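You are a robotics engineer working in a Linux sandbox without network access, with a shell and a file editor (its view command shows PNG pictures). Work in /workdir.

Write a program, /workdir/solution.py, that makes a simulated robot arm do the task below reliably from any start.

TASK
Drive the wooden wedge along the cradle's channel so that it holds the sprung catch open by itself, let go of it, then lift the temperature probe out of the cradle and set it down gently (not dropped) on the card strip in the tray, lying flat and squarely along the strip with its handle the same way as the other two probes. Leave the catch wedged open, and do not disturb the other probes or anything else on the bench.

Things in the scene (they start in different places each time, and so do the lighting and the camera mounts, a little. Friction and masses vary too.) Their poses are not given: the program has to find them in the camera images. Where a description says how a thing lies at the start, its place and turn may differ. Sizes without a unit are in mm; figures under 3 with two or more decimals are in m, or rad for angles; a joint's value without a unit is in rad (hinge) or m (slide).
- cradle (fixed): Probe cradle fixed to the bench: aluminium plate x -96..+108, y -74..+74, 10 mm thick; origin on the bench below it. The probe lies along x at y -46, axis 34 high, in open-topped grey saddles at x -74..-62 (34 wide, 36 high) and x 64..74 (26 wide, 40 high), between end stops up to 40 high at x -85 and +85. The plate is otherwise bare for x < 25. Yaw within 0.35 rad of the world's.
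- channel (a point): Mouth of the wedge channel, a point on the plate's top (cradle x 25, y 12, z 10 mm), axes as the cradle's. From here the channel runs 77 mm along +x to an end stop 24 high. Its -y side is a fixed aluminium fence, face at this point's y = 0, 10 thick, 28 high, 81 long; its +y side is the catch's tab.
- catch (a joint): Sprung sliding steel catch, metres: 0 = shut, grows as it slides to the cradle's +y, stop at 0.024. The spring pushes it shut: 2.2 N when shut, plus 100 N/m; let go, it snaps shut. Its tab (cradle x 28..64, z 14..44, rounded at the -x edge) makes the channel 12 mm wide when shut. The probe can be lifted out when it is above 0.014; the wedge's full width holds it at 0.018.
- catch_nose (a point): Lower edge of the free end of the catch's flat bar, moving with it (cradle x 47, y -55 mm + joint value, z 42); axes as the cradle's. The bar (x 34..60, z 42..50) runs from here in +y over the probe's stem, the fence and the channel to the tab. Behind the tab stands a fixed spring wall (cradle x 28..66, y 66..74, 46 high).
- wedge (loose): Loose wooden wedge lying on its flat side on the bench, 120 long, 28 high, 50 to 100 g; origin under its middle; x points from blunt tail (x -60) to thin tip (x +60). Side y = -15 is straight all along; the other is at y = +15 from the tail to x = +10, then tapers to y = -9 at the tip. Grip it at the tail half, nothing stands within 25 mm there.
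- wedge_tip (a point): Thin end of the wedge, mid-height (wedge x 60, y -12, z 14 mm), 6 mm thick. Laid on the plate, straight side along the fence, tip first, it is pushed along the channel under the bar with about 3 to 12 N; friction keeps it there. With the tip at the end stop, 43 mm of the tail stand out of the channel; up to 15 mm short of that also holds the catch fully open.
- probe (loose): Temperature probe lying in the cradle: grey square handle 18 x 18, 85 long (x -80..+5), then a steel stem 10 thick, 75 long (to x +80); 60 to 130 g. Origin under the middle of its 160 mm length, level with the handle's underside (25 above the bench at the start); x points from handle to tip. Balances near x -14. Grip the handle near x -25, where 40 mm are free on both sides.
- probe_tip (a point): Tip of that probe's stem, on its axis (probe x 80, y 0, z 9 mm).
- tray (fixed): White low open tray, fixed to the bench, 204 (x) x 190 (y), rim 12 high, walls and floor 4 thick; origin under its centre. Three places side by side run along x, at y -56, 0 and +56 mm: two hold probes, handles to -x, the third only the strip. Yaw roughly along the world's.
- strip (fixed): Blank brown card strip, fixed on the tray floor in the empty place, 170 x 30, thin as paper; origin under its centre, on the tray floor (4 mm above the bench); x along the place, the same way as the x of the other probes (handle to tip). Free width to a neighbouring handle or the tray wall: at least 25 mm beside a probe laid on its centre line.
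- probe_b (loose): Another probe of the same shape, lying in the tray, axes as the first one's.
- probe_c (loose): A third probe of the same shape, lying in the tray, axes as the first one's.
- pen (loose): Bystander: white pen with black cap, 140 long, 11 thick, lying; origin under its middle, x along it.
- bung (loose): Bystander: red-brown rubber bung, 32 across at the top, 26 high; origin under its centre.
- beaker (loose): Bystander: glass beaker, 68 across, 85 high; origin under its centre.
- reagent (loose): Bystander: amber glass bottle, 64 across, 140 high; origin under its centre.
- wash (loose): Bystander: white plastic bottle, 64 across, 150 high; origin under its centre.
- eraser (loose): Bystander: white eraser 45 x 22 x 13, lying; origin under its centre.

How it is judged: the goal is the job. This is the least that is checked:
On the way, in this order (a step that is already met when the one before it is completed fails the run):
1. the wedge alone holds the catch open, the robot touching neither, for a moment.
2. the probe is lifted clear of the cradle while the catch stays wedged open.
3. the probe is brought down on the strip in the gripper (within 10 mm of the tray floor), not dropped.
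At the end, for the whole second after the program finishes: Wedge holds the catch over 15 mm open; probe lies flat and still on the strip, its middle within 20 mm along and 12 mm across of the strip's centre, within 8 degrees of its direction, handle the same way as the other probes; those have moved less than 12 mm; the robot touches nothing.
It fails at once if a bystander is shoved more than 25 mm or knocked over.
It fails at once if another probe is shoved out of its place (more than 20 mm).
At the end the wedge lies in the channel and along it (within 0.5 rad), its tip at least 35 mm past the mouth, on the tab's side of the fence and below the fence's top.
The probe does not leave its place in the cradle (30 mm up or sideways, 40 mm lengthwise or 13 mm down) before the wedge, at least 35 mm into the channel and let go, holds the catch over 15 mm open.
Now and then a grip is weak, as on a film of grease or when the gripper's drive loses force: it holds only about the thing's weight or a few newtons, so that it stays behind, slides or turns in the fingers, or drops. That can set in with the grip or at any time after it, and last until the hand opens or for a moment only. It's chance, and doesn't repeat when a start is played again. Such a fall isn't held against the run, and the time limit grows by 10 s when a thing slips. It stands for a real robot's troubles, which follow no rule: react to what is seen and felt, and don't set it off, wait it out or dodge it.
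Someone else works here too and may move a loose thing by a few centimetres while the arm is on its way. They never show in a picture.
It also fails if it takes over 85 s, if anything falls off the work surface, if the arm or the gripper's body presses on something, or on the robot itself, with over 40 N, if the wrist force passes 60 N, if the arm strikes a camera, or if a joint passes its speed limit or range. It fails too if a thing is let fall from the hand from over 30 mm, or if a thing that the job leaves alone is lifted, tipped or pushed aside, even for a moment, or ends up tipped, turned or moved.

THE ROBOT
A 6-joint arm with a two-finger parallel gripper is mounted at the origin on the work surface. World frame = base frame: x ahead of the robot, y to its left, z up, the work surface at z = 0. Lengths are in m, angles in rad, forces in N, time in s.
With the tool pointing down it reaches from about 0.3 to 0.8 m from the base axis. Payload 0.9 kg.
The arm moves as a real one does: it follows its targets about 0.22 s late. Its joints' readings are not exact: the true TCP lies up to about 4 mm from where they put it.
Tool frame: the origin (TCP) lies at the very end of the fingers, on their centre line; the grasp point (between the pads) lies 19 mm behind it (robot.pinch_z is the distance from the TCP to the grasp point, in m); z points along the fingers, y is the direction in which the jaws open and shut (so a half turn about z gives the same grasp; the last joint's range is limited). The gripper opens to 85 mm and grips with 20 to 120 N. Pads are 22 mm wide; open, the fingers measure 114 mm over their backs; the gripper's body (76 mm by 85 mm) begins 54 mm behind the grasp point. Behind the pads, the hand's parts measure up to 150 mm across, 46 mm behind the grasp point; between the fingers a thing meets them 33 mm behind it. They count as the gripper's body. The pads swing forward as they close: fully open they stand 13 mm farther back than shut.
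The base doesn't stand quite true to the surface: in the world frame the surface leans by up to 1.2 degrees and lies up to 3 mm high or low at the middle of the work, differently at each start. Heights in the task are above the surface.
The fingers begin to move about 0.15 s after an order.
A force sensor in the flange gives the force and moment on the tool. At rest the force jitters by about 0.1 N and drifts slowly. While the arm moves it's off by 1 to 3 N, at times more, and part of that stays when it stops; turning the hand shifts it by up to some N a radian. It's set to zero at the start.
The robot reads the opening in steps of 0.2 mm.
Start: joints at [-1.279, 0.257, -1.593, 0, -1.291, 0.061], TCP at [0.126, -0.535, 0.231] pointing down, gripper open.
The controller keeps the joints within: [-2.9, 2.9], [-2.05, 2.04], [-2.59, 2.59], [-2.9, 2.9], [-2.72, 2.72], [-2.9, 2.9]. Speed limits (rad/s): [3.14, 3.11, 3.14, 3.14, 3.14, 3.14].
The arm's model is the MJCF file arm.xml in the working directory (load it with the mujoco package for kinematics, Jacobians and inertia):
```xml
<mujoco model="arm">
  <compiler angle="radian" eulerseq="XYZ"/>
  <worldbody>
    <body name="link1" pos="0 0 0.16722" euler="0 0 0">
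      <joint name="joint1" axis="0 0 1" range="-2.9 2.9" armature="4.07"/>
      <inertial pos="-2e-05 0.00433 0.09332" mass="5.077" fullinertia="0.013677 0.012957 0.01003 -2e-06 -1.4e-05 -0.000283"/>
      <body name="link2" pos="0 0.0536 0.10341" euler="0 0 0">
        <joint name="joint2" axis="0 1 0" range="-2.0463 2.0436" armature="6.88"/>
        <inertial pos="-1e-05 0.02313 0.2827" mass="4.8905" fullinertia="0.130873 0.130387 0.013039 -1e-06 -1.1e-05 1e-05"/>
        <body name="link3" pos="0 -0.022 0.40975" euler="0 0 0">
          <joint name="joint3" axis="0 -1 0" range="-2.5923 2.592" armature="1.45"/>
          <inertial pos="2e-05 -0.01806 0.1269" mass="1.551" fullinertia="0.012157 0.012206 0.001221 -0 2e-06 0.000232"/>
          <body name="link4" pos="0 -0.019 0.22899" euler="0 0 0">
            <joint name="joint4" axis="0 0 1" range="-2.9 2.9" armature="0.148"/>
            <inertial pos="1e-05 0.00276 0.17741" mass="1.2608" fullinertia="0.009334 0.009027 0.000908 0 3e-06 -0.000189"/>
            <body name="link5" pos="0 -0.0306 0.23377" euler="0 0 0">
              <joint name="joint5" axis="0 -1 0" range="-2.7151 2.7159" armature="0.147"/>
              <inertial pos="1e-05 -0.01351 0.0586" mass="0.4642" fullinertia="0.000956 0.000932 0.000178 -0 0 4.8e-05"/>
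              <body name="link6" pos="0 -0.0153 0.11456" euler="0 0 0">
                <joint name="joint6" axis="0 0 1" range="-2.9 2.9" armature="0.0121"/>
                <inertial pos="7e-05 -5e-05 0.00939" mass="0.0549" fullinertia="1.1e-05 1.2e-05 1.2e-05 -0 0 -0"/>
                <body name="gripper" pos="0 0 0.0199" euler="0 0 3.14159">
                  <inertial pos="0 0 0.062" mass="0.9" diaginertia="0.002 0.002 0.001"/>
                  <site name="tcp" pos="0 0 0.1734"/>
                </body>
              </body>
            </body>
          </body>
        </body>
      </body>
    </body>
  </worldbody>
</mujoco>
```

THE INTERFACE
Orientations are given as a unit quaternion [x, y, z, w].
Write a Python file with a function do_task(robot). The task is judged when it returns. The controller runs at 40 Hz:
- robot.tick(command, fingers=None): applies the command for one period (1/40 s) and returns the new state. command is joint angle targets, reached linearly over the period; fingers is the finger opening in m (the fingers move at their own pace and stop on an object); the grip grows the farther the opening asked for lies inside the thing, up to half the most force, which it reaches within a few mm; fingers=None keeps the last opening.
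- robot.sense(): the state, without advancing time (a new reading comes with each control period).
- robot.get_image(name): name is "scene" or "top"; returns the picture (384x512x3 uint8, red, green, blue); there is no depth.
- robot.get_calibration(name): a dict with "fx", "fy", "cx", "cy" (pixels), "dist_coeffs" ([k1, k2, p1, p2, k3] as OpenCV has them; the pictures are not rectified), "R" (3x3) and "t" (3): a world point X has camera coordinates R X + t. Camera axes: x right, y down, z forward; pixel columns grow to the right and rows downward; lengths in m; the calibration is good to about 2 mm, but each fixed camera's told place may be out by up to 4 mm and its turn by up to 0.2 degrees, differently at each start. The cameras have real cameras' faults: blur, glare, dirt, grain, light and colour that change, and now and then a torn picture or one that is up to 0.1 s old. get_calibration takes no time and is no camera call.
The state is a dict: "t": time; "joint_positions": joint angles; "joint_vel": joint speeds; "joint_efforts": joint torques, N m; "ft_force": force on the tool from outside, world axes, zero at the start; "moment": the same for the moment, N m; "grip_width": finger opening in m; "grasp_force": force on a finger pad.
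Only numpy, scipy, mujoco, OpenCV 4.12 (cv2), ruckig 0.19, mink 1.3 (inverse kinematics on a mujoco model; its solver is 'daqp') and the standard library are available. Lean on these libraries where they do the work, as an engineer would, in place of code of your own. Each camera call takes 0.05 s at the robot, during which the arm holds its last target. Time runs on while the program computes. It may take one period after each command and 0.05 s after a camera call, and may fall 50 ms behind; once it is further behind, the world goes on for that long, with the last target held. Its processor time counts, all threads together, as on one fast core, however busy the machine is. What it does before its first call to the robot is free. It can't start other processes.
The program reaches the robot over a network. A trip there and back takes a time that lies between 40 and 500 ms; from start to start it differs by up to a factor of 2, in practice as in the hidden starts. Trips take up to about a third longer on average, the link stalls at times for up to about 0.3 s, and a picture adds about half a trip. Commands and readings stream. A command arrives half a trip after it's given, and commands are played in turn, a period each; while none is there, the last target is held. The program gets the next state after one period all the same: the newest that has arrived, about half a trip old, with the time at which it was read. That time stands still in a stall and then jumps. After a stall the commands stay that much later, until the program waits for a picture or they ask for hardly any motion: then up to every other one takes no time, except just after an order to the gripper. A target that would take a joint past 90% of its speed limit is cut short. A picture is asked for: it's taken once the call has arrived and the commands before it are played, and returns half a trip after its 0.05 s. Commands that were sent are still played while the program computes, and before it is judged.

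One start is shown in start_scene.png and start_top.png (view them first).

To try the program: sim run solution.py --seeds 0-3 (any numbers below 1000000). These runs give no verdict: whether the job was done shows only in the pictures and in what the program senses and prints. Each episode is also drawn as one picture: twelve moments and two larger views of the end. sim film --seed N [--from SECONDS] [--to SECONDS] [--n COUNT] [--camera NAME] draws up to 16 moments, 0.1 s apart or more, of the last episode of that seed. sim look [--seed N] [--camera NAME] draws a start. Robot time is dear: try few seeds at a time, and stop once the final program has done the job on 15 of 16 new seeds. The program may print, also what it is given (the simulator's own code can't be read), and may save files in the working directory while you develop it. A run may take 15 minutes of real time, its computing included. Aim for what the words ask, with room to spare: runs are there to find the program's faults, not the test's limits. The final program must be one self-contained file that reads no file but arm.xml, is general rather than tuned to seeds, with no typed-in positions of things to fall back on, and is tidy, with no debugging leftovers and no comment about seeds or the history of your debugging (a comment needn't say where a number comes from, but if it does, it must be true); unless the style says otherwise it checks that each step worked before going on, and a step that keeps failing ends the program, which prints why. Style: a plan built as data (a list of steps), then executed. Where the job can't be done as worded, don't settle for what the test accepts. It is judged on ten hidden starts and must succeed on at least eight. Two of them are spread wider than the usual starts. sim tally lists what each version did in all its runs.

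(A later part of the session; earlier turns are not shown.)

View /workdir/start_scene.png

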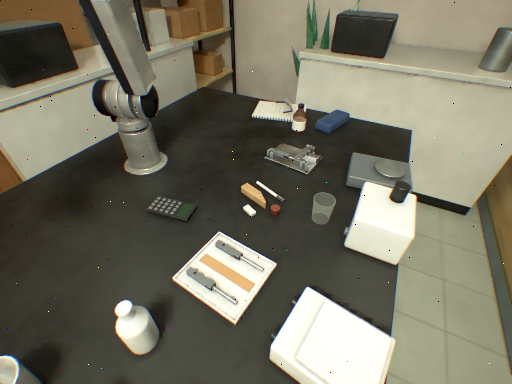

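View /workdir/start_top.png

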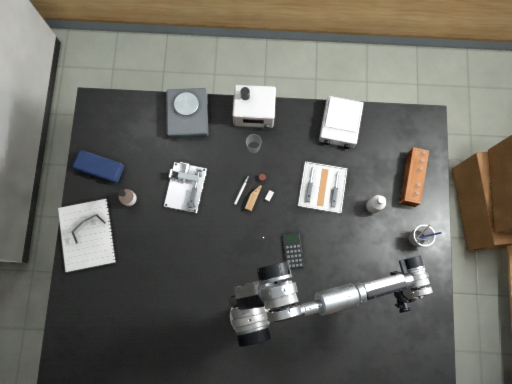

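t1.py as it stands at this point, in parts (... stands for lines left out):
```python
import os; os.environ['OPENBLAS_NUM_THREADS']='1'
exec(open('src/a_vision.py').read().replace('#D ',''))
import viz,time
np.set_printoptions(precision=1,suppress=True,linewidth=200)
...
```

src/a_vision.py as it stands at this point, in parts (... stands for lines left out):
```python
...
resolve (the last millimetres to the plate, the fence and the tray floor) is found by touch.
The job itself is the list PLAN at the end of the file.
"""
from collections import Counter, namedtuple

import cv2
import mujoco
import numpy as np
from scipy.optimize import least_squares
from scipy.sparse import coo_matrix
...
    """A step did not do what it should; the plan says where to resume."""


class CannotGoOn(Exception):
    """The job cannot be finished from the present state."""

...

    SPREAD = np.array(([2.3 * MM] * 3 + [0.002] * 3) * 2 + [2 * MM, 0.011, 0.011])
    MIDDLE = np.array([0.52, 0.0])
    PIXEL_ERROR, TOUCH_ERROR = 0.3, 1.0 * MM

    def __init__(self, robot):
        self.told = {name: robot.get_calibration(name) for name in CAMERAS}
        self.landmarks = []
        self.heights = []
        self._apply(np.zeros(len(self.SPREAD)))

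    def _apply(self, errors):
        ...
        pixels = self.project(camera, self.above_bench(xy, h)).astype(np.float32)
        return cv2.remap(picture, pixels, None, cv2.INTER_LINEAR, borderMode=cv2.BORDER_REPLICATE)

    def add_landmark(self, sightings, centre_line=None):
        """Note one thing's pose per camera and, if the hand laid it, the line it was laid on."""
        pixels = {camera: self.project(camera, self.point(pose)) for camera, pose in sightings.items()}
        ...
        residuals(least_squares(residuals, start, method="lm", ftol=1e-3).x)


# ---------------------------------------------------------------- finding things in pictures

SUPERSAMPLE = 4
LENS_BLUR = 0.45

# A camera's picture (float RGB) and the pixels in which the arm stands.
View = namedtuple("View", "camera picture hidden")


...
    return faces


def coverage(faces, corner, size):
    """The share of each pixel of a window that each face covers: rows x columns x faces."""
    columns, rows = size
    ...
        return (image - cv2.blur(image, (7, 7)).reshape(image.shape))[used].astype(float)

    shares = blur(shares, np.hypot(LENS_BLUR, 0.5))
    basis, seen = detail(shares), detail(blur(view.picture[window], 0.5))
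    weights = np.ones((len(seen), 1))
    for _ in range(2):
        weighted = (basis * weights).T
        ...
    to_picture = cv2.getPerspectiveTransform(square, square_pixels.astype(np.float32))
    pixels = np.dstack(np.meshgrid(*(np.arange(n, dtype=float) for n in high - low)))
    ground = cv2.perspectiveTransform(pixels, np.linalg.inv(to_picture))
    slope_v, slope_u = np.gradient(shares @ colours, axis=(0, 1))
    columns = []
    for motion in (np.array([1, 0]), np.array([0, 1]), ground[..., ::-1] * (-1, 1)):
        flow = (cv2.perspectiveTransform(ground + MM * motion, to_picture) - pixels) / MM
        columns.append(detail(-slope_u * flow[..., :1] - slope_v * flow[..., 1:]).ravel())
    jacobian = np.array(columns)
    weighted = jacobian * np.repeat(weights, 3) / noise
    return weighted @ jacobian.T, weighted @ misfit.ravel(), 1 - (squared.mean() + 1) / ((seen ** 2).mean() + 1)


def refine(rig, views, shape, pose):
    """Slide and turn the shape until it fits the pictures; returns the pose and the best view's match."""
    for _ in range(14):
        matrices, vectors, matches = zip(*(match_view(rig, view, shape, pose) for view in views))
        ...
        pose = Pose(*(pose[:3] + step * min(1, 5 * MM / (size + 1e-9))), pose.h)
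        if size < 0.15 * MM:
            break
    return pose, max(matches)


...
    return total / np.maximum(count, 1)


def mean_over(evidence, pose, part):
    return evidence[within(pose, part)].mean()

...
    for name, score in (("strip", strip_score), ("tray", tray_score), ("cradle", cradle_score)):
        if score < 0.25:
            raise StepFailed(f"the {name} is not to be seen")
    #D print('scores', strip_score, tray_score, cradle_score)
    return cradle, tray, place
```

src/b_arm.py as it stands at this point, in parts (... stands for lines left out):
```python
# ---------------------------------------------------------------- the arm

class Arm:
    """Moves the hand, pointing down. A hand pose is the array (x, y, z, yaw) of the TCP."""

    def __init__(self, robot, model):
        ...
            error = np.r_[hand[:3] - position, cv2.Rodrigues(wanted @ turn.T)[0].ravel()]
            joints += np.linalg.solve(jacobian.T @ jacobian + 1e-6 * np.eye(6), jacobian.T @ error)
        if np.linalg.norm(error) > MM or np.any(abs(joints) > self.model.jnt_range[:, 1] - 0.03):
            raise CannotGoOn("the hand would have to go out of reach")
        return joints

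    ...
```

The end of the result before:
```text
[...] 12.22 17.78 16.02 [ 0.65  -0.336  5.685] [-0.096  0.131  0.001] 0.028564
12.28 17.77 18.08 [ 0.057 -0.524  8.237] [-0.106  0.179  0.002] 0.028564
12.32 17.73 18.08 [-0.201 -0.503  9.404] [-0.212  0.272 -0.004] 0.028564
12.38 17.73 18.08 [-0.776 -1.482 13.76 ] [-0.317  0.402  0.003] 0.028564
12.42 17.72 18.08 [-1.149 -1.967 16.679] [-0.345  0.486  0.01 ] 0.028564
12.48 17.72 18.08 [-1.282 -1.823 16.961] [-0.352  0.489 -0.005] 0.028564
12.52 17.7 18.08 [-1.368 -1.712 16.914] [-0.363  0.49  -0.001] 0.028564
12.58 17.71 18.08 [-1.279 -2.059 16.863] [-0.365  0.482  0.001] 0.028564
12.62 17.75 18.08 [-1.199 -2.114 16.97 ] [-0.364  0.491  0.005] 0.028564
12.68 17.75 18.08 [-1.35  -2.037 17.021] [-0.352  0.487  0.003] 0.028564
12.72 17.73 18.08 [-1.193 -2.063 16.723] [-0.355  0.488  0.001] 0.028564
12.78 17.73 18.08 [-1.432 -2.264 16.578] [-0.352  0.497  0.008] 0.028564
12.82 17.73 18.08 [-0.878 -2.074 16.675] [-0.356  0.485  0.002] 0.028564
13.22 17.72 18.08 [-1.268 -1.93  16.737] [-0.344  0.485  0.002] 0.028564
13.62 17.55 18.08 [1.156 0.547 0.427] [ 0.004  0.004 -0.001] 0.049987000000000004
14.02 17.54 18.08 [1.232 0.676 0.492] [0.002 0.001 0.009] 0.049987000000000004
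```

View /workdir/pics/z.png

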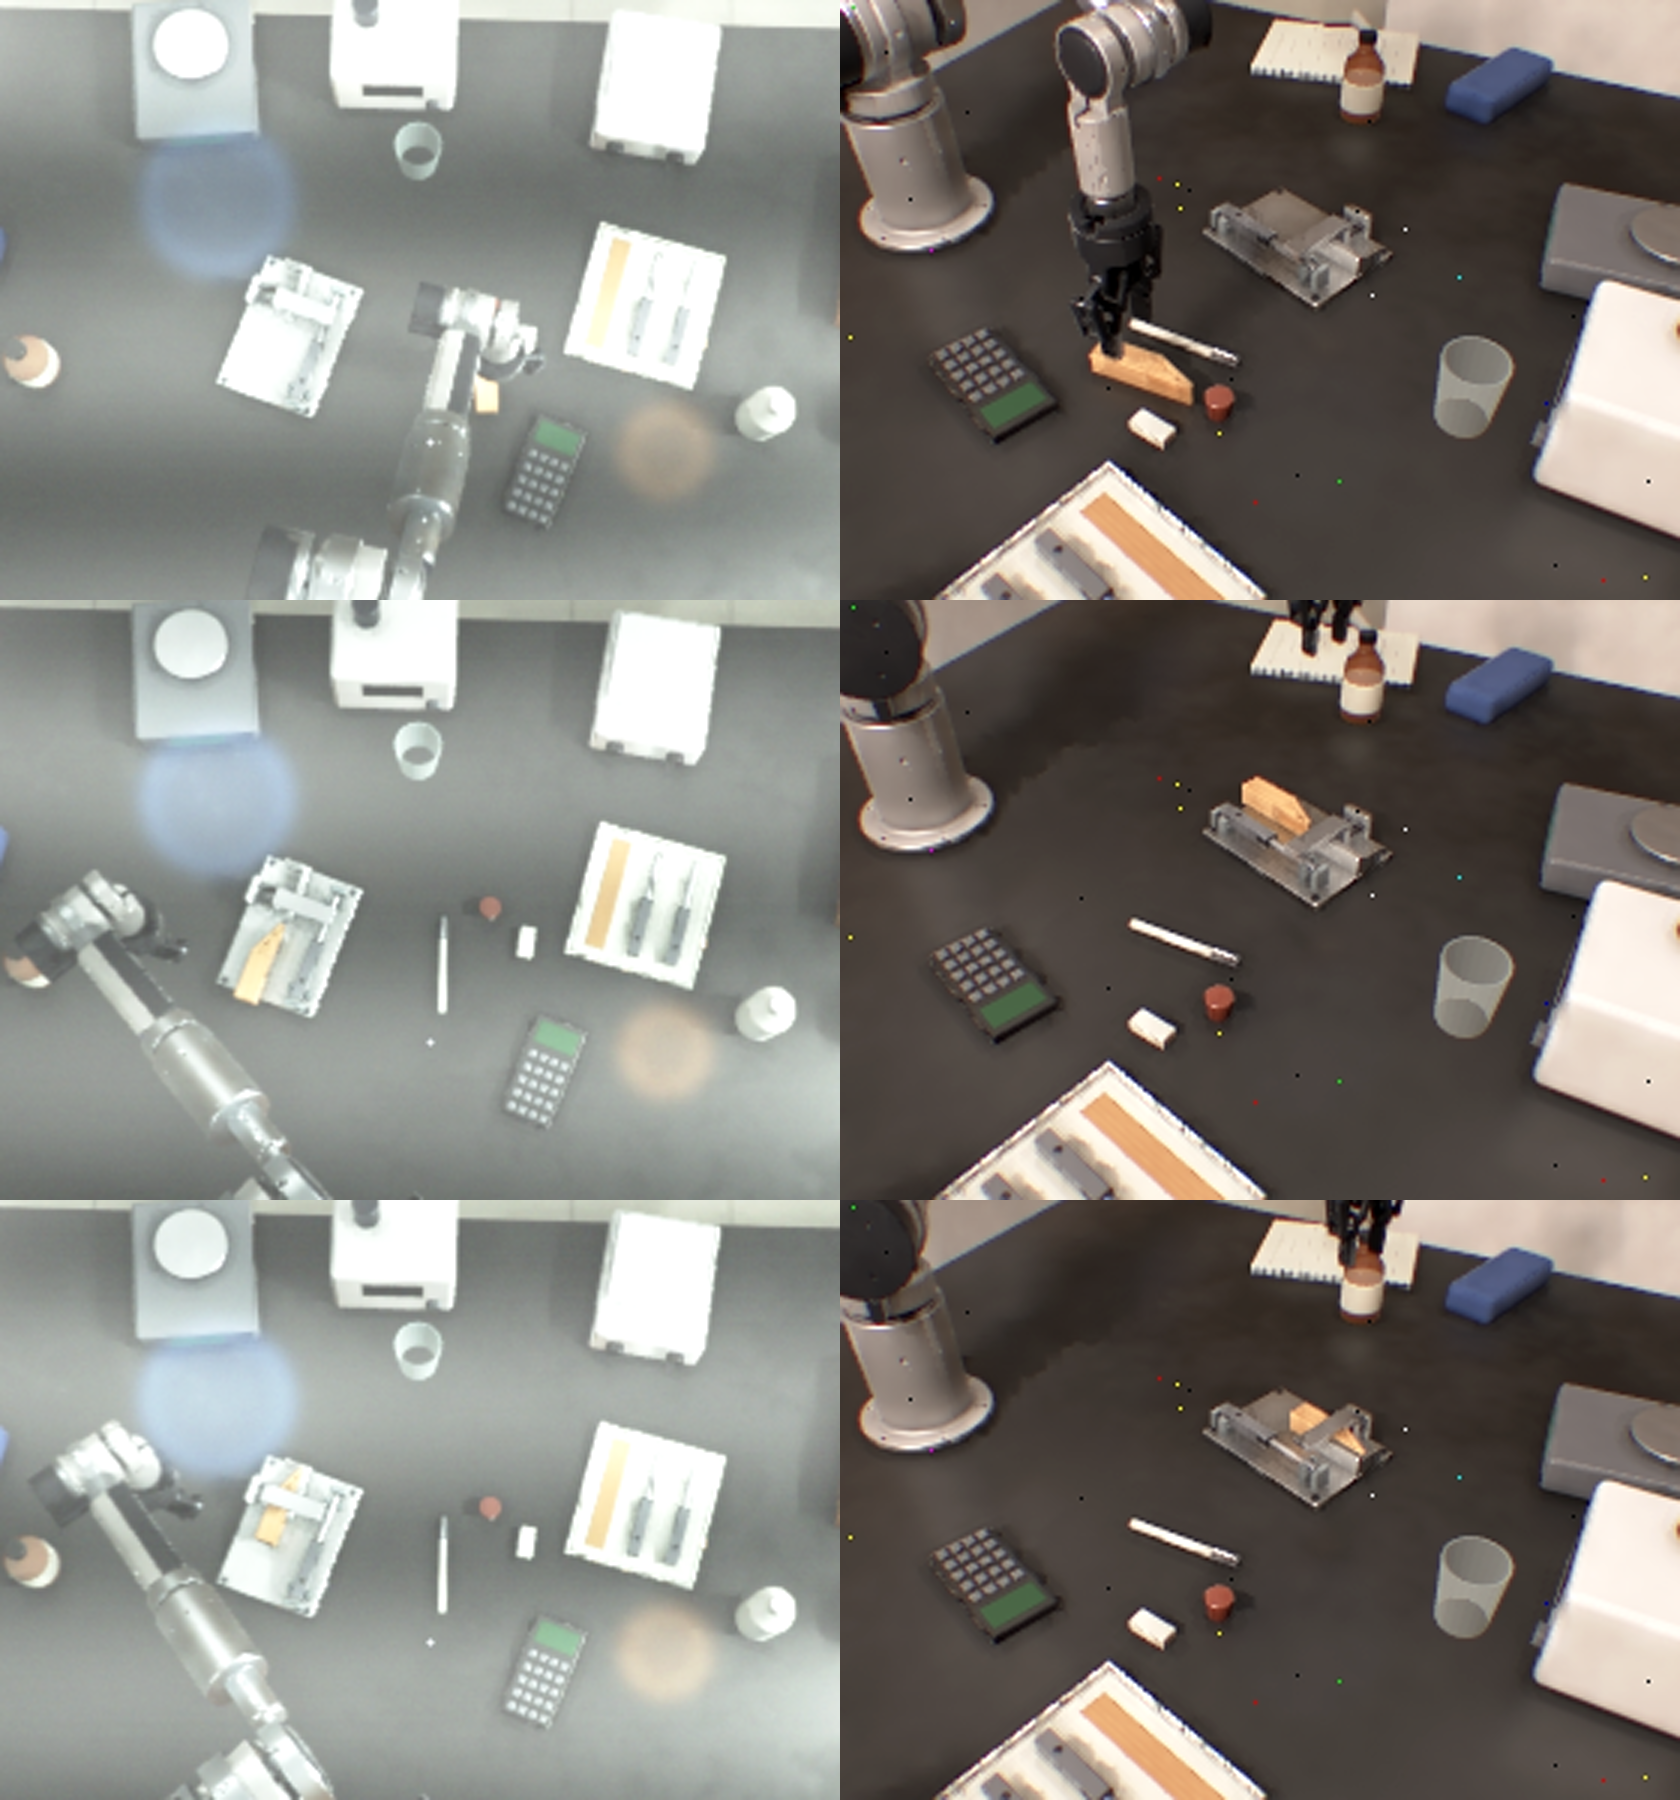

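```bash
cd /workdir; python - <<'E'
s=open('src/a_vision.py').read()
def rep(a,b):
    global s
    assert a in s,a
    s=s.replace(a,b)
rep("import cv2\nimport mujoco","import cv2\nimport mink\nimport mujoco")
rep("Counter, namedtuple","Counter, deque, namedtuple")
rep("""        self.landmarks = []
        self.heights = []
""","""        self.poses, self.pixels, self.lines, self.heights = {}, {}, {}, []
""")
a=s.index("    def add_landmark"); b=s.index("# ---------------------------------------------------------------- finding")
s=s[:a]+'''    def add_landmark(self, name, sightings):
        """Note a thing's pose as each camera sees it; the top camera's yaw is the better one."""
        self.poses[name] = sightings["top"]
        self.pixels[name] = {camera: self.project(camera, self.point(pose))
                             for camera, pose in sightings.items()}

    def add_line(self, name, line):
        """Note that the hand knows a landmark to lie on the x axis of the pose `line`."""
        self.lines[name] = line

    def add_height(self, point, h):
        """Note that a world point was felt to lie `h` above the bench."""
        self.heights.append((point, h))

    def solve(self):
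        """Update the cameras, the surface and the landmarks' poses."""
        count, first = len(self.SPREAD), dict(self.poses)

        def residuals(unknowns):
            self._apply(unknowns[:count] * self.SPREAD)
            out = [unknowns[:count]]
            for (name, pose), (dx, dy) in zip(first.items(), unknowns[count:].reshape(-1, 2) * MM):
                self.poses[name] = pose._replace(x=pose.x + dx, y=pose.y + dy)
                out += [(self.project(camera, self.point(self.poses[name])) - pixel) / self.PIXEL_ERROR
                        for camera, pixel in self.pixels[name].items()]
            felt = [relative(self.poses[name], line).y for name, line in self.lines.items()]
            felt += [self.above_bench(point[:2], h)[2] - point[2] for point, h in self.heights]
            return np.concatenate(out + [np.array(felt) / self.TOUCH_ERROR])

        residuals(least_squares(residuals, np.zeros(count + 2 * len(first)), ftol=1e-3).x)


'''+s[b:]
rep("0.3, 1.0 * MM","0.3, 0.4 * MM")
rep('''# A camera's picture (float RGB) and the pixels in which the arm stands.
View = namedtuple("View", "camera picture hidden")''','''# A camera's picture (float RGB), the pixels to leave out because something stands in front, and
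# optionally an earlier picture that shows what lies behind the thing looked for.
View = namedtuple("View", "camera picture hidden backdrop", defaults=[None])''')
rep('''def coverage(''','''def silhouette(rig, view, shape, pose, grow=1):
    """The pixels that the shape covers, and those up to `grow` pixels from them."""
    canvas = np.zeros(view.hidden.shape, np.uint8)
    for face in visible_faces(rig, view.camera, shape, pose):
        fill(canvas, face, 1)
    return cv2.dilate(canvas, np.ones((2 * grow + 1,) * 2, np.uint8)) > 0


def coverage(''')
rep('''    basis, seen = detail(shares), detail(blur(view.picture[window], 0.5))
''','''    covered = shares.sum(-1, keepdims=True)
    picture = blur(view.picture[window], 0.5)
    backdrop = 0 if view.backdrop is None else blur(view.backdrop[window], 0.5)
    basis, seen = detail(shares), detail(picture - backdrop * (1 - covered))
''')
rep('''    slope_v, slope_u = np.gradient(shares @ colours, axis=(0, 1))
''','''    slope_v, slope_u = (np.gradient(shares @ colours, axis=axis) - backdrop * np.gradient(covered, axis=axis)
                        for axis in (0, 1))
''')
rep('''    return weighted @ jacobian.T, weighted @ misfit.ravel(), 1 - (squared.mean() + 1) / ((seen ** 2).mean() + 1)''',
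'''    explained = 1 - (squared.mean() + 1) / ((detail(picture - backdrop) ** 2).mean() + 1)
    return weighted @ jacobian.T, weighted @ misfit.ravel(), explained''')
rep("returns the pose and the best view's match.","returns the pose and the mean match.")
rep("return pose, max(matches)","return pose, np.mean(matches)")
rep('''def mean_over''','''def clutter_map(rig, view, h):
    """True where the camera sees something other than bare bench, however faint."""
    picture = np.dstack([brightness(view.picture), np.ptp(blur(view.picture, 1.0), axis=-1)])
    grey, colour = cv2.split(rig.sample(view.camera, blur(picture, 0.6), MAP_XY, h))
    excess = cv2.morphologyEx(blur(grey + colour / 2, 0.7), cv2.MORPH_TOPHAT, np.ones((27, 27), np.uint8))
    return excess > 12 + 2 * np.percentile(excess[MAP_IN_REACH], 40)


def relit(old, new):
    """An old picture brought to the exposure and colour of a new one."""
    small_old, small_new = (cv2.resize(p, None, fx=1 / 8, fy=1 / 8, interpolation=cv2.INTER_AREA)
                            for p in (old, new))
    gain = cv2.medianBlur((small_new + 5) / (small_old + 5), 5)
    usual = np.median(gain, axis=(0, 1))
    gain = blur(np.clip(gain, 0.75 * usual, 1.15 * usual), 1.0)
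    return np.minimum(old * cv2.resize(gain, old.shape[1::-1]), 255)


def change(view, old):
    """0..1 per pixel: how much the picture's detail differs from an older picture's."""
    difference = blur(view.picture - relit(old, view.picture), 0.6)
    broad = cv2.medianBlur(np.clip(difference + 128, 0, 255).astype(np.uint8), 21).astype(np.float32) - 128
    size = brightness(abs(difference - broad))
    return np.clip((size - 2 * np.median(size)) / 25, 0, 1)


def plan_route(cost, start, goal):
    """The cheapest way across a map of costs per cell, as points from `start` to `goal`."""
    xy, cost = MAP_XY[::3, ::3], cost[::3, ::3]
    cell = np.arange(cost.size).reshape(cost.shape)
    xy, cost = xy.reshape(-1, 2), cost.ravel()
    neighbours = [(cell[1:], cell[:-1]), (cell[:, 1:], cell[:, :-1]),
                  (cell[1:, 1:], cell[:-1, :-1]), (cell[1:, :-1], cell[:-1, 1:])]
    a, b = (np.concatenate([side.ravel() for side in sides]) for sides in zip(*neighbours))
    graph = coo_matrix((np.linalg.norm(xy[a] - xy[b], axis=1) * (cost[a] + cost[b]), (a, b)), (cost.size,) * 2)
    first, last = (np.linalg.norm(xy - point, axis=1).argmin() for point in (start, goal))
    _, towards_goal = dijkstra(graph, directed=False, indices=last, return_predecessors=True)
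    cells = [first]
    while cells[-1] != last:
        cells.append(towards_goal[cells[-1]])
    return np.vstack([start, xy[cells[3:-2:3]], goal])


def mean_over''')
rep("    #D print('scores', strip_score, tray_score, cradle_score)\n","")
open('src/a_vision.py','w').write(s)
E
cat > src/b_arm.py <<'E'


# ---------------------------------------------------------------- the arm

def raised(hand, height):
    return hand + np.r_[UP * height, 0]


def at_height(hand, z):
    return raised(hand, z - hand[2])


class Arm:
    """Moves the hand, pointing down. A hand pose is the array (x, y, z, yaw) of the TCP."""

    TURN_SPEED = 1.1
    SQUEEZE = 8 * MM
    FIRM_GRIP = 30.0

    def __init__(self, robot, model):
        self.robot, self.model, self.data = robot, model, mujoco.MjData(model)
        self.state = robot.sense()
        self.configuration = mink.Configuration(model, np.array(self.state["joint_positions"], float))
        self.reach = mink.FrameTask("tcp", "site", position_cost=1.0, orientation_cost=0.3)
        self.limits = [mink.ConfigurationLimit(model, min_distance_from_limits=0.03)]
        self.target = self.measured()
        self.forces = deque([self.state["ft_force"]], maxlen=6)
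        self.fresh = True
        self.opening = None
        self.held_width = None

    def measured(self):
        self.data.qpos[:] = self.state["joint_positions"]
        mujoco.mj_kinematics(self.model, self.data)
        tcp = self.data.site("tcp")
        return np.r_[tcp.xpos, np.arctan2(tcp.xmat[3], tcp.xmat[0])]

    def force(self, samples=6):
        return np.mean(list(self.forces)[-samples:], axis=0)

    def link_points(self):
        """Points along the arm from the shoulder to the flange."""
        joints = self.configuration.data.xpos[2:]
        return np.concatenate([np.linspace(a, b, 8) for a, b in zip(joints, joints[1:])])

    def tick(self, hand):
        """Command one period; fails the step if the thing in the hand is gone."""
        turn = mink.SO3.from_rpy_radians(np.pi, 0.0, hand[3])
        self.reach.set_target(mink.SE3.from_rotation_and_translation(turn, np.array(hand[:3])))
        for _ in range(2):
            velocity = mink.solve_ik(self.configuration, [self.reach], DT, "daqp", 1e-8, limits=self.limits)
            self.configuration.integrate_inplace(velocity, DT)
        if np.linalg.norm(self.reach.compute_error(self.configuration)) > 3 * MM:
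            raise CannotGoOn("the hand would have to go out of reach")
        state = self.robot.tick(self.configuration.q, self.opening)
        self.fresh = state["t"] > self.state["t"]
        self.state, self.target = state, np.array(hand)
        self.forces.append(state["ft_force"])
        if self.held_width and state["grip_width"] < self.held_width - 0.7 * self.SQUEEZE:
            self.held_width = None
            raise Slipped("it slipped out of the fingers")

    def wait(self, seconds, until=lambda: False):
        for _ in range(round(seconds / DT)):
            self.tick(self.target)
            if until():
                return True
        return False

    def settle(self):
        self.wait(1.0, until=lambda: np.linalg.norm((self.measured() - self.target)[:3]) < 1.2 * MM)

    def move(self, *legs, ease=0.4):
        """Run through legs of (hand pose, speed), with start, corners and stop spread over `ease` s."""
        times, hands = [0.0], [self.target]
        for hand, speed in legs:
            step = hand - hands[-1]
            times.append(times[-1] + max(np.linalg.norm(step[:3]) / speed, abs(step[3]) / self.TURN_SPEED, 1e-3))
            hands.append(hand)
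        window = np.hanning(round(ease / DT) + 2)[1:-1]
        clock = np.arange(2 - len(window), times[-1] / DT + len(window)) * DT
        path = np.transpose([np.convolve(np.interp(clock, times, axis), window / window.sum(), "valid")
                             for axis in np.transpose(hands)])
        for hand in path:
            step = hand - self.target
            try:
                self.tick(hand)
            except Slipped:
                self._brake(step)
                raise

    def _brake(self, step):
        step[2] = max(step[2], 0)
        for share in np.linspace(1, 0, 8)[1:]:
            self.tick(self.target + share * step)

    def feel(self, direction, stages, limit, unloaded):
        """Go through stages of (distance, speed) until the force against the motion exceeds `limit`.

        `unloaded` is the force reading out of contact. Returns the hand pose at contact, or None.
        """
        along = np.r_[direction, 0]
        for distance, speed in stages:
            while distance > 0:
                step = min(speed * DT, distance) if self.fresh else 0.0
                self.tick(self.target + along * step)
                distance -= step
                if (unloaded - self.force(2)) @ direction > limit:
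                    contact = self.measured()
                    self.tick(self.target + along * ((contact - self.target) @ along - 0.7 * MM))
                    return contact
        return None

    def grip(self, width):
        """Close on a thing of this width and check that it is held firmly."""
        self.opening = width - self.SQUEEZE
        self.wait(1.2, until=lambda: self.state["grip_width"] < width + MM)
        self.wait(0.1)
        self.wait(0.4, until=lambda: self.state["grasp_force"] > self.FIRM_GRIP)
        #D print('   grip', self.state['t'], self.state['grip_width'], self.state['grasp_force'], self.force(2))
        if abs(self.state["grip_width"] - width) > 4 * MM:
            raise StepFailed(f"the fingers closed to {self.state['grip_width'] / MM:.0f} mm")
        if self.state["grasp_force"] < self.FIRM_GRIP:
            raise StepFailed("the grip is weak")
        self.held_width = width

    def release(self, opening):
        self.held_width, self.opening = None, opening
        if not self.wait(2.0, until=lambda: self.state["grip_width"] > opening - 2 * MM):
            raise CannotGoOn("the fingers do not open")
E
python - <<'E'
s=open('/workdir/src/a_vision.py').read()
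s=s.replace('''class CannotGoOn''','''class Slipped(StepFailed):
    """The thing in the hand was lost."""


class CannotGoOn''')
open('/workdir/src/a_vision.py','w').write(s)
E
cat > src/c_job.py <<'E'


# ---------------------------------------------------------------- skills

TRAVEL_HEIGHT = 0.185                    # fingertips above the tallest bottle
LOW_CARRY, HIGH_CARRY = 0.062, 0.110     # a load's underside above the cradle, or above the beaker
TRAVEL_SPEED, CARRY_SPEED, LIFT_SPEED = 0.55, 0.30, 0.12
WARY_SPEED, TOUCH_SPEED = 8 * MM, 4 * MM
TOUCH_FORCE = 3.0
FINGER_THICKNESS = 14.5 * MM

# How a loose thing is held: places along it (the first is near its balance point), the fingertips'
# height above its underside, and the least and most room left between it and each open finger.
Load = namedtuple("Load", "name shape width height places fingertips margins")
WEDGE_LOAD = Load("wedge", WEDGE, WEDGE_WIDTH, WEDGE_HEIGHT, np.array([-11, -22, -34, -46]) * MM,
                  8 * MM, (8 * MM, 12 * MM))
PROBE_LOAD = Load("probe", PROBE, HANDLE_WIDTH, HANDLE_WIDTH, np.array([-16, -30, -45, -60]) * MM,
                  3 * MM, (5.5 * MM, 11 * MM))
DRIVE_PLACE = -40 * MM                   # keeps the pads out of the channel when the wedge is home

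# Depths of the wedge's tip past the channel's mouth, and gaps between the wedge and the fence.
LAID_DEPTH, ENTERED_DEPTH = -13 * MM, 13 * MM
HOME_DEPTH, HOLDING_DEPTH = CHANNEL_LENGTH - 3 * MM, CHANNEL_LENGTH - 13 * MM
ENTRY_GAP, DRIVE_GAP = 3.5 * MM, 1.5 * MM


class Job:
    """What is known about the bench, and the skills that the plan's steps share."""

    def __init__(self, robot, model):
        self.robot, self.arm, self.rig = robot, Arm(robot, model), Rig(robot)
        self.first_views = self.wedged_views = self.views = None
        self.free_place = self.tall = None
        self.wedge = self.probe = None
        self.grasp = None                # the hand's pose in the frame of the thing it holds

    @property
    def cradle(self):
        return self.rig.poses["cradle"]

    @property
    def tray(self):
        return self.rig.poses["tray"]

    @property
    def seat(self):
        return offset(self.cradle, *PROBE_SEAT)

    @property
    def strip(self):
        return offset(self.tray, y=self.free_place, h=TRAY_FLOOR)

    def in_channel(self, depth=0.0, gap=0.0):
        """The wedge's pose with its tip `depth` past the mouth and its side `gap` from the fence."""
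        return offset(self.cradle, MOUTH_X + depth - WEDGE_TIP_X, FENCE_Y + gap + WEDGE_WIDTH / 2, PLATE_TOP)

    def on_fixtures(self, margin, xy=MAP_XY):
        return within(self.cradle, CRADLE[0], margin, xy) | within(self.tray, TRAY[0], margin, xy)

    def hand_for(self, pose):
        """The hand pose that goes with a pose of the grasped thing."""
        tcp = offset(pose, self.grasp.x, self.grasp.y, self.grasp.h, self.grasp.yaw)
        bearing = np.arctan2(tcp.y, tcp.x)
        return np.r_[self.rig.point(tcp), bearing + wrap(tcp.yaw - bearing)]

    def held_pose(self, hand, h):
        """The pose, at height `h`, of the grasped thing that goes with a hand pose."""
        return offset(Pose(hand[0], hand[1], hand[3] - self.grasp.yaw, h), -self.grasp.x)

    def look(self, cameras=CAMERAS, shots=1):
        """Take pictures and mark the pixels in which the arm stands."""
        hand, jaw = self.arm.target, self.arm.state["grip_width"] / 2 / MM
        gripper = [box(-12, 12, jaw, jaw + 15, 0, 45), box(-12, 12, -jaw - 15, -jaw, 0, 45),
                   box(-20, 20, -72, 72, 42, 110), box(-40, 40, -44, 44, 72, 175)]
        links, views = self.arm.link_points(), []
        for camera in cameras:
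            pictures = [despeckle(self.robot.get_image(camera)) for _ in range(shots)]
            picture = np.sort(pictures, axis=0)[shots // 2] if shots > 1 else pictures[0]
            arm = np.zeros(picture.shape[:2], np.uint8)
            radii = 0.055 * self.rig.told[camera]["fx"] / np.linalg.norm(links - self.rig.centre[camera], axis=1)
            for (u, v), radius in zip(self.rig.project(camera, links).clip(-1e4, 1e4), radii):
                cv2.circle(arm, (int(u), int(v)), int(radius), 1, -1)
            view = View(camera, picture, arm > 0)
            views.append(self.hiding(view, gripper, Pose(hand[0], hand[1], hand[3], hand[2])))
        return views

    def hiding(self, view, shape, pose, grow=1):
        return view._replace(hidden=view.hidden | silhouette(self.rig, view, shape, pose, grow))

    def against_start(self, views):
        """The views with the first pictures as their backdrop."""
        first = {view.camera: view.picture for view in self.first_views}
        return [view._replace(backdrop=relit(first[view.camera], view.picture)) for view in views]

    def step_aside_and_look(self, distance=0.14):
        """Rise and swing the hand to the left, out of both cameras' way."""
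        start = self.arm.target
        above = at_height(start, TRAVEL_HEIGHT)
        if start[2] < TRAVEL_HEIGHT - MM:
            x, y = turn2d(distance / np.linalg.norm(start[:2])) @ start[:2]
            bearing = np.arctan2(y, x)
            aside = np.array([x, y, TRAVEL_HEIGHT, np.clip(start[3], bearing - 2.5, bearing + 2.5)])
            self.arm.move((start + (above - start) / 6, LIFT_SPEED), (above, 0.4), (aside, TRAVEL_SPEED))
        self.views = self.look()

    def wedge_views(self, views, pose):
        """On the cradle only the wood's colour tells the wedge from the metal, which hides parts of it."""
        if not self.on_fixtures(20 * MM, pose[:2]):
            return views
        uprights = [part for part in LOADED_CRADLE if part.layer >= 1]
        return [self.hiding(view._replace(picture=np.dstack([woodiness(view.picture)] * 3)),
                            uprights, self.cradle, grow=0) for view in views]

    def locate_wedge(self, allowed, cameras=CAMERAS):
        """Find the wedge in the latest views, somewhere in the `allowed` part of the map."""
        views = [self.hiding(view, STRIP, self.strip) for view in self.views]
        rough, score = search(wood_map(self.rig, views, 25 * MM), WEDGE, np.arange(48) * np.pi / 24, allowed)
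        if within(self.cradle, CRADLE[0], xy=rough[:2]):
            rough = rough._replace(h=PLATE_TOP)
        views = self.wedge_views([view for view in views if view.camera in cameras], rough)
        starts = (rough, offset(rough, -10 * MM, -3 * MM, yaw=np.pi))
        pose, match = max((refine(self.rig, views, WEDGE, start) for start in starts), key=lambda fit: fit[1])
        #D print('   wedge', fmt(pose), 'in channel', fmt(relative(pose, self.in_channel())), round(score,2), round(match,2))
        if score < 0.15 or match < 0.4:
            raise StepFailed("the wedge is not to be seen lying flat")
        self.wedge = pose

    def locate_probe(self, allowed):
        """Find the probe where the pictures have changed since it lay in the cradle; None if nowhere."""
        changes = []
        for view, *earlier in zip(self.views, self.first_views, self.wedged_views):
            changed = np.minimum(*(change(view, old.picture) for old in earlier))
            changes.append(changed * ~self.hiding(view, PROBE, self.seat, grow=0).hidden)
        views, fits = self.against_start(self.views), []
        for h, region in ((0.0, ~self.on_fixtures(0.0)), (TRAY_FLOOR, within(self.tray, TRAY[0])),
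                          (PLATE_TOP, self.on_fixtures(30 * MM)), (32 * MM, within(self.cradle, CRADLE[0]))):
            if not (region & allowed).any():
                continue
            top, scene = (self.rig.sample(camera, changed, MAP_XY, h + HANDLE_WIDTH / 2)
                          for camera, changed in zip(CAMERAS, changes))
            rough, score = search(top * (1 + scene) / 2, PROBE, np.arange(60) * np.pi / 30, region & allowed, h)
            #D print('   rough probe', fmt(rough), round(score,2))
            if score > 0.22:
                fits += [refine(self.rig, views, PROBE, start)
                         for start in (rough, offset(rough, yaw=np.pi), offset(rough, -75 * MM, yaw=np.pi))]
        #D for p,q in fits: print('      ', fmt(p), round(q,2))
        pose, match = max(fits, key=lambda fit: fit[1], default=(None, 0.0))
        return pose if match > 0.25 else None

    def plan_grasp(self, load, pose):
        """The place along a thing with most room for the fingers, and that room beside the thing."""
        top = self.views[0]
        itself = silhouette(self.rig, top, load.shape, pose, grow=2).astype(np.float32)
        others = clutter_map(self.rig, top, PLATE_TOP) & (self.rig.sample("top", itself, MAP_XY, PLATE_TOP) < 0.5)
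        along, across = ((MAP_XY[others] - pose[:2]) @ turn2d(pose.yaw)).T
        rooms = np.array([np.min(abs(across[abs(along - place) < 15 * MM]), initial=1.0) - load.width / 2
                          for place in load.places])
        best = np.argmax(np.minimum(rooms, 26 * MM) + 0.2 * load.places)
        #D print('   rooms', rooms*1e3)
        return load.places[best], rooms[best]

    def take(self, load, pose, place, room, fingertips, still_there=None, wary=False):
        """Come down around a thing and grip it. `wary` is for a thing that may not lie level."""
        arm = self.arm
        facing_base = abs(wrap(pose.yaw - np.arctan2(pose.y, pose.x))) > 2.7
        self.grasp = Pose(place, 0.0, np.pi * facing_base, fingertips)
        goal = self.hand_for(pose)
        depth = load.height - fingertips
        clear = 32 * MM if wary else 17 * MM
        arm.opening = load.width + 2 * np.clip((room - FINGER_THICKNESS) / 2, *load.margins)
        arm.move((at_height(goal, TRAVEL_HEIGHT), TRAVEL_SPEED), (raised(goal, depth + clear), 0.3))
        arm.settle()
        if still_there and not (still_there() or still_there()):
            raise StepFailed(f"the {load.name} has been moved")
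        stages = [(clear + depth, WARY_SPEED)] if wary else [
            (clear - 4 * MM, 0.04), (11 * MM, WARY_SPEED), (depth - 7 * MM, 0.025)]
        contact = arm.feel(-UP, stages, 2 * TOUCH_FORCE, arm.force())
        if contact is not None:
            if not wary and contact[2] - goal[2] > depth / 2:
                raise StepFailed("a finger came down on something")
            arm.move((raised(arm.target, 4 * MM), LIFT_SPEED), ease=0.2)
        arm.settle()
        arm.grip(load.width)

    def carry(self, load, pose, goal):
        """Bring the held thing to just above `goal`, low and over bare bench in case it should fall."""
        arm, start, end = self.arm, self.arm.target, self.hand_for(goal)
        outline = shifted(load.shape, -self.grasp.x, 0, 0)
        yaws = np.linspace(start[3], end[3], 5) - self.grasp.yaw
        swept = cv2.dilate(sum(footprint(outline, yaw, 36) for yaw in yaws), np.ones((5, 5), np.uint8))
        clutter = clutter_map(self.rig, self.views[0], PLATE_TOP) & ~within(pose, load.shape[0], 10 * MM)
        clutter &= ~self.on_fixtures(8 * MM)
        for frame, shape in ((self.cradle, LOADED_CRADLE), (self.tray, loaded_tray(self.free_place))):
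            clutter |= np.any([within(frame, part, 2 * MM) for part in shape if part.layer >= 1], axis=0)
        from_tall = cv2.distanceTransform((~self.tall).astype(np.uint8), cv2.DIST_L2, 3) * MAP_STEP
        cost = 1 + 40 * cv2.filter2D(clutter.astype(np.float32), -1, swept / swept.sum())
        cost += 200 * np.maximum(0.13 - from_tall, 0)
        cost += 200 * np.maximum(abs(np.linalg.norm(MAP_XY, axis=-1) - 0.53) - 0.17, 0)
        route = plan_route(cost, start[:2], end[:2])

        rows, columns = np.round((route - MAP_XY[0, 0]) / MAP_STEP).astype(int).T
        height = self.grasp.h + (LOW_CARRY if from_tall[rows, columns].min() > 0.115 else HIGH_CARRY)
        covered = np.r_[0, np.cumsum(np.linalg.norm(np.diff(route, axis=0), axis=1) + 1e-6)]
        hands = np.c_[self.rig.above_bench(route, height), start[3] + (end[3] - start[3]) * covered / covered[-1]]
        #D print('   carry', round(height,3), round(covered[-1],3), 'tall', from_tall[rows, columns].min())
        arm.move((hands[0], LIFT_SPEED))
        arm.move(*((hand, CARRY_SPEED) for hand in hands[1:]), ease=0.5)
        arm.move((raised(end, 18 * MM), 0.08))
        arm.settle()

    def set_down(self, goal, opening):
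        """Lower the held thing until it rests on something, and let go. Returns where it was left."""
        arm, end, unloaded = self.arm, self.hand_for(goal), self.arm.force()
        stages = [(arm.target[2] - end[2] - 5 * MM, WARY_SPEED), (15 * MM + self.grasp.h, TOUCH_SPEED)]
        contact = arm.feel(-UP, stages, TOUCH_FORCE, unloaded)
        if contact is None:
            raise StepFailed("nothing was felt underneath")
        #D print('   touch', arm.state['t'], round((contact[2]-end[2])*1e3,1))
        if contact[2] - end[2] > 5 * MM:
            # It may have tipped in the fingers and met the surface with one end: press it level.
            arm.feel(-UP, [(contact[2] - end[2] + 3 * MM, TOUCH_SPEED)], 18.0, unloaded)
        pose = self.held_pose(arm.measured(), goal.h)
        arm.release(opening)
        return pose

    def let_go(self):
        """After a failed step, open the fingers just enough to be free of the thing."""
        if self.arm.opening is not None and self.arm.opening < self.arm.state["grip_width"] - MM:
            self.arm.release(self.arm.state["grip_width"] + 12 * MM)


# ---------------------------------------------------------------- steps

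def survey(job):
    """Find cradle, tray and wedge, and use them to bring the two cameras into agreement."""
    rig = job.rig
    job.first_views = job.views = top, scene = job.look(shots=3)

    def sight(name, shape, rough):
        from_top, match = refine(rig, [top], shape, rough)
        if match < 0.45:
            raise StepFailed(f"what was taken for the {name} does not look like it")
        sightings = {"top": from_top}
        from_scene, match = refine_around(rig, [scene], shape, from_top)
        #D print('  ', name, fmt(from_top), fmt(relative(from_scene, from_top)), round(match,2))
        if match > 0.4:
            sightings["scene"] = from_scene
        rig.add_landmark(name, sightings)

    cradle, tray, job.free_place = find_fixtures(rig, job.views)
    sight("cradle", LOADED_CRADLE, cradle)
    sight("tray", loaded_tray(job.free_place), tray)
    rig.solve()
    job.locate_wedge(MAP_IN_REACH & ~job.on_fixtures(0.0), cameras=["top"])
    sight("wedge", WEDGE, job.wedge)
    rig.solve()
    job.wedge = rig.poses["wedge"]

    # Only a tall thing fills the whole column above a spot in both cameras.
    column = np.all([clutter_map(rig, view, h) for view in job.views for h in (0.01, 0.035, 0.06)], axis=0)
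    job.tall = cv2.medianBlur((column & ~job.on_fixtures(10 * MM)).astype(np.uint8), 5) > 0


def find_wedge(job):
    spot = job.arm.target
    job.step_aside_and_look(0.18)
    job.locate_wedge(MAP_IN_REACH & near(spot, 0.45))


def pick_wedge(job):
    place, room = job.plan_grasp(WEDGE_LOAD, job.wedge)
    # Where the pen or the eraser lies close, the fingertips stay above it.
    fingertips = WEDGE_LOAD.fingertips if room > 24 * MM else 16 * MM
    job.take(WEDGE_LOAD, job.wedge, place, room, fingertips, lambda: wedge_still_there(job),
             wary=job.on_fixtures(20 * MM, job.wedge[:2]))


def wedge_still_there(job):
    pose, match = refine(job.rig, job.wedge_views(job.look(["scene"]), job.wedge), WEDGE, job.wedge)
    moved = relative(pose, job.wedge)
    #D print('   still', job.arm.state['t'], fmt(moved), round(match,2))
    return match > 0.3 and abs(moved.x) < 7 * MM and abs(moved.y) < 5 * MM and abs(moved.yaw) < 0.12


def lay_wedge(job):
    goal = job.in_channel(LAID_DEPTH, ENTRY_GAP)
    job.carry(WEDGE_LOAD, job.wedge, goal)
    job.wedge = job.set_down(goal, WEDGE_WIDTH + 14 * MM)


def feel_plate(job):
    """Touch the plate with the open fingers, either side of the wedge, to learn its height."""
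    arm = job.arm
    arm.wait(0.15)
    contact = arm.feel(-UP, [(32 * MM, TOUCH_SPEED)], TOUCH_FORCE, arm.force(4))
    if contact is None:
        raise StepFailed("the plate was not felt")
    pads_back = 13 * MM * (arm.opening / (85 * MM)) ** 3
    point = contact[:3] + UP * pads_back
    #D print('   plate', arm.state['t'], round((point[2] - job.rig.above_bench(point[:2], PLATE_TOP)[2])*1e3,1))
    if abs(point[2] - job.rig.above_bench(point[:2], PLATE_TOP)[2]) > 12 * MM:
        raise StepFailed("the fingers met something other than the plate")
    job.rig.add_height(point, PLATE_TOP)
    job.rig.solve()


def sight_wedge(job):
    """See where the wedge was laid: the hand knows that too, which ties the cameras to the hand."""
    laid = job.wedge
    job.step_aside_and_look()
    job.locate_wedge(near(laid, 0.08))
    error = relative(job.wedge, laid)
    if abs(error.y) < 10 * MM and abs(error.yaw) < 0.06:
        job.rig.add_landmark("laid wedge", dict.fromkeys(CAMERAS, job.wedge))
        job.rig.add_line("laid wedge", laid)
        job.rig.solve()
        job.wedge = job.rig.poses["laid wedge"]._replace(yaw=laid.yaw)
    #D print('   laid error', fmt(error), 'now', fmt(relative(job.wedge, job.in_channel())))
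    if not wedge_lined_up(job):
        raise StepFailed("the wedge does not lie before the channel")


def grip_wedge_tail(job):
    job.take(WEDGE_LOAD, job.wedge, DRIVE_PLACE, 35 * MM, WEDGE_LOAD.fingertips, lambda: wedge_still_there(job))


def drive_wedge(job):
    """Float the wedge just above the plate, find the mouth and the fence, and push it home."""
    arm, rig = job.arm, job.rig
    ahead = rig.point(job.in_channel(1.0)) - rig.point(job.in_channel())
    to_fence = np.cross(ahead, UP)

    def floating(depth, gap):
        return raised(job.hand_for(job.in_channel(depth, gap)), 1.8 * MM)

    def held_at(hand):
        return relative(job.held_pose(hand, PLATE_TOP), job.in_channel())

    def enter(gap, depth):
        start = floating(depth, gap)
        arm.move((raised(floating(depth, held_at(arm.target).y), 2 * MM), 0.04), (start, 0.02), ease=0.25)
        arm.wait(0.45)
        unloaded = arm.force()
        blocked = arm.feel(ahead, [(ENTERED_DEPTH - depth, 10 * MM)], 7.0, unloaded)
        #D print('   enter', arm.state['t'], unloaded, arm.force(2), blocked is not None and fmt(held_at(blocked)))
        return unloaded if blocked is None else None

    if held_at(arm.target).x < ENTERED_DEPTH:
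        start_depth = min(held_at(arm.target).x, -6 * MM)
        tries = (enter(ENTRY_GAP + shift * MM, start_depth) for shift in (0, 4, -4))
        unloaded = next((force for force in tries if force is not None), None)
        if unloaded is None:
            arm.move((arm.target - np.r_[ahead, 0] * 10 * MM, 0.04))
            raise StepFailed("the tip does not find the channel")
        contact = arm.feel(to_fence, [(11 * MM, 5 * MM)], TOUCH_FORCE, unloaded)
        if contact is None:
            raise StepFailed("the fence was not felt")
        #D print('   fence', arm.state['t'], fmt(held_at(contact)))
        rig.add_line("cradle", offset(job.cradle, y=held_at(contact).y))
        rig.solve()
    else:
        unloaded = arm.force()

    depth = held_at(arm.target).x
    arm.move((floating(depth, DRIVE_GAP), 0.02), ease=0.2)
    arm.feel(ahead, [(HOLDING_DEPTH - depth, 22 * MM), (HOME_DEPTH - HOLDING_DEPTH, 12 * MM)], 22.0, unloaded)
    arm.settle()
    #D print('   driven', arm.state['t'], fmt(held_at(arm.measured())), arm.force()-unloaded)
    arm.release(WEDGE_WIDTH + 16 * MM)


def check_wedge(job):
    job.step_aside_and_look()
    job.locate_wedge(near(job.in_channel(CHANNEL_LENGTH / 2), 0.07))
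    if not wedge_home(job):
        raise StepFailed("the wedge is not far enough in the channel")


def find_probe(job):
    """Until the hand has been at it the probe is in its seat; after that it is looked for."""
    if job.probe is None:
        job.wedged_views, job.probe = job.views, job.seat
        return
    spot = job.arm.target
    job.step_aside_and_look(0.2)
    job.probe = job.locate_probe(MAP_IN_REACH & near(spot, 0.35))
    if job.probe is None:
        job.probe = job.seat
        if np.linalg.norm(spot[:2] - job.seat[:2]) > 0.1:
            raise StepFailed("the probe is not to be seen")


def pick_probe(job):
    seated = job.probe == job.seat
    place, room = (PROBE_LOAD.places[0], 40 * MM) if seated else job.plan_grasp(PROBE_LOAD, job.probe)
    job.take(PROBE_LOAD, job.probe, place, room, PROBE_LOAD.fingertips, wary=job.views is not job.wedged_views)


def lay_probe(job):
    job.carry(PROBE_LOAD, job.probe, job.strip)
    job.probe = job.set_down(job.strip, HANDLE_WIDTH + 8 * MM)


def check_probe(job):
    job.step_aside_and_look()
    job.probe, match = refine_around(job.rig, job.against_start(job.views), PROBE, job.strip)
    error = relative(job.probe, job.strip)
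    #D print('   final', fmt(error), round(match,2))
    if match < 0.25 or abs(error.x) > 14 * MM or abs(error.y) > 8 * MM or abs(error.yaw) > 0.09:
        raise StepFailed("the probe does not lie squarely on the strip")


def wedge_just_surveyed(job):
    return job.grasp is None


def wedge_lined_up(job):
    wedge = relative(job.wedge, job.in_channel(gap=ENTRY_GAP))
    return -35 * MM < wedge.x < CHANNEL_LENGTH + 8 * MM and abs(wedge.y) < 12 * MM and abs(wedge.yaw) < 0.2


def wedge_home(job):
    return wedge_lined_up(job) and relative(job.wedge, job.in_channel()).x > HOLDING_DEPTH


# ---------------------------------------------------------------- the plan

# A step's action checks its own result and raises StepFailed; the plan then resumes at the step
# whose action is `resume_at`. A step is passed over while its `skip_if` holds.
Step = namedtuple("Step", "name action resume_at skip_if", defaults=[None])

PLAN = [
    Step("survey the bench", survey, survey),
    Step("find the wedge", find_wedge, find_wedge, wedge_just_surveyed),
    Step("pick up the wedge", pick_wedge, find_wedge, wedge_lined_up),
    Step("lay the wedge before the channel", lay_wedge, find_wedge, wedge_lined_up),
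    Step("sight the wedge", sight_wedge, find_wedge, lambda job: job.arm.target[2] > LOW_CARRY),
    Step("grip the wedge's tail", grip_wedge_tail, find_wedge, wedge_home),
    Step("drive the wedge home", drive_wedge, find_wedge, wedge_home),
    Step("check that the wedge holds", check_wedge, find_wedge),
    Step("find the probe", find_probe, find_probe),
    Step("pick up the probe", pick_probe, find_probe),
    Step("lay the probe on the strip", lay_probe, find_probe),
    Step("check the probe", check_probe, find_probe),
]
MOST_FAILURES = 4


def execute(plan, job):
    failures, index = Counter(), 0
    while index < len(plan):
        step = plan[index]
        index += 1
        if step.skip_if and step.skip_if(job):
            continue
        #D print(f"{job.arm.state['t']:5.1f} {step.name}")
        try:
            step.action(job)
        except StepFailed as reason:
            print(f"{job.arm.state['t']:.1f} s: could not {step.name}: {reason}")
            job.let_go()
            failures[step.name] += 1
            if failures[step.name] == MOST_FAILURES:
                raise CannotGoOn(f"'{step.name}' failed {MOST_FAILURES} times: {reason}") from reason
            index = [other.action for other in plan].index(step.resume_at)


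def do_task(robot):
    job = Job(robot, mujoco.MjModel.from_xml_path("arm.xml"))
    try:
        execute(PLAN, job)
    except CannotGoOn as reason:
        print(f"Stopped: {reason}")
    else:
        print("Done: the catch is wedged open and the probe lies on the strip.")
E
python - <<'E'
# the plate is felt while coming down for the tail grip, so it happens on every route to the drive
s=open('/workdir/src/c_job.py').read()
def rep(a,b):
    global s
    assert a in s,a
    s=s.replace(a,b)
rep("def take(","def straddle("); rep("Come down around a thing and grip it.","Bring the open fingers down around a thing.")
rep("        arm.settle()\n        arm.grip(load.width)\n","        arm.settle()\n")
rep("""    job.take(WEDGE_LOAD, job.wedge, place, room, fingertips, lambda: wedge_still_there(job),
             wary=job.on_fixtures(20 * MM, job.wedge[:2]))
""","""    job.straddle(WEDGE_LOAD, job.wedge, place, room, fingertips, lambda: wedge_still_there(job),
                 wary=job.on_fixtures(20 * MM, job.wedge[:2]))
    job.arm.grip(WEDGE_WIDTH)
""")
rep("""    job.take(PROBE_LOAD, job.probe, place, room, PROBE_LOAD.fingertips, wary=job.views is not job.wedged_views)
""","""    job.straddle(PROBE_LOAD, job.probe, place, room, PROBE_LOAD.fingertips,
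                 wary=job.views is not job.wedged_views)
    job.arm.grip(HANDLE_WIDTH)
""")
a=s.index("def feel_plate"); b=s.index("def sight_wedge"); fp=s[a:b]; s=s[:a]+s[b:]
fp=fp.replace("    arm.wait(0.15)\n","").replace("32 * MM","24 * MM").replace("arm.force(4)","arm.force()").replace("    job.rig.solve()\n","    job.rig.solve()\n    arm.move((job.hand_for(job.wedge), LIFT_SPEED), ease=0.25)\n    arm.settle()\n")
rep("""def grip_wedge_tail(job):
    job.take(WEDGE_LOAD, job.wedge, DRIVE_PLACE, 35 * MM, WEDGE_LOAD.fingertips, lambda: wedge_still_there(job))


""","""def reach_wedge_tail(job):
    job.straddle(WEDGE_LOAD, job.wedge, DRIVE_PLACE, 33 * MM, WEDGE_LOAD.fingertips,
                 lambda: wedge_still_there(job))


"""+fp)
rep("""    if held_at(arm.target).x < ENTERED_DEPTH:""","""    arm.grip(WEDGE_WIDTH)
    if held_at(arm.target).x < ENTERED_DEPTH:""")
rep("""    Step("grip the wedge's tail", grip_wedge_tail, find_wedge, wedge_home),
""","""    Step("reach for the wedge's tail", reach_wedge_tail, find_wedge, wedge_home),
    Step("feel the plate", feel_plate, find_wedge, lambda job: job.rig.heights or wedge_home(job)),
""")
open('/workdir/src/c_job.py','w').write(s)
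E
echo 'def fmt(p): return np.array(p)*[1e3,1e3,57.3,1e3]' >> src/log.py
cat > build.sh <<'E'
cat src/a_vision.py src/b_arm.py src/c_job.py | grep -v '#D ' > solution.py
cat src/a_vision.py src/b_arm.py src/c_job.py src/log.py | sed 's/#D //' > dev.py
E
sh build.sh
cat > t3.py <<'E'
import os; os.environ['OPENBLAS_NUM_THREADS']='1'
from dev import *
import viz,time
np.set_printoptions(precision=1,suppress=True,linewidth=200)
class R:
    def __init__(s,d): s.d=d; s.k=0
    def get_calibration(s,n): return s.d['cal'][n]
    def sense(s): return s.d['s']
    def get_image(s,n): s.k+=1; return s.d['im'][n][s.k%4]
    def tick(s,q,f): s.d['s']=dict(s.d['s'],joint_positions=q,t=s.d['s']['t']+DT); P.append(job.arm.target); return s.d['s']
L=[]
for i in range(12):
    d=viz.load(i)
    for n in CAMERAS:
        a=np.array(d['im'][n],float); print(n,abs(a-np.median(a,0)).mean((2,3)).max(1),end=' ')
    print()
    job=Job(R(d),mujoco.MjModel.from_xml_path('arm.xml')); t=time.time(); survey(job); print(i,time.time()-t)
    im=job.rig.sample('top',job.views[0].picture,MAP_XY,.01)*.6
    im[clutter_map(job.rig,job.views[0],.01),1]+=80; im[job.tall,0]=255
    job.plan_grasp(WEDGE_LOAD,job.wedge)
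    for ld,a,b in((WEDGE_LOAD,job.wedge,job.in_channel(-.013,.003)),(PROBE_LOAD,job.seat,job.strip)):
        job.grasp=Pose(-.012,0,0,.008); P=[]; job.arm.move((job.hand_for(a),.5)); P=[]; t=time.time(); job.carry(ld,a,b); print(time.time()-t,len(P)*DT)
        for p in P: r,c=np.round((p[:2]-MAP_XY[0,0])/MAP_STEP).astype(int); im[r,c]=(255,255,0) if ld is WEDGE_LOAD else (255,0,255)
    L.append(cv2.resize(im[::-1,::-1],None,fx=2,fy=2))
viz.save('z',viz.grid(L,3))
E
python t3.py
```

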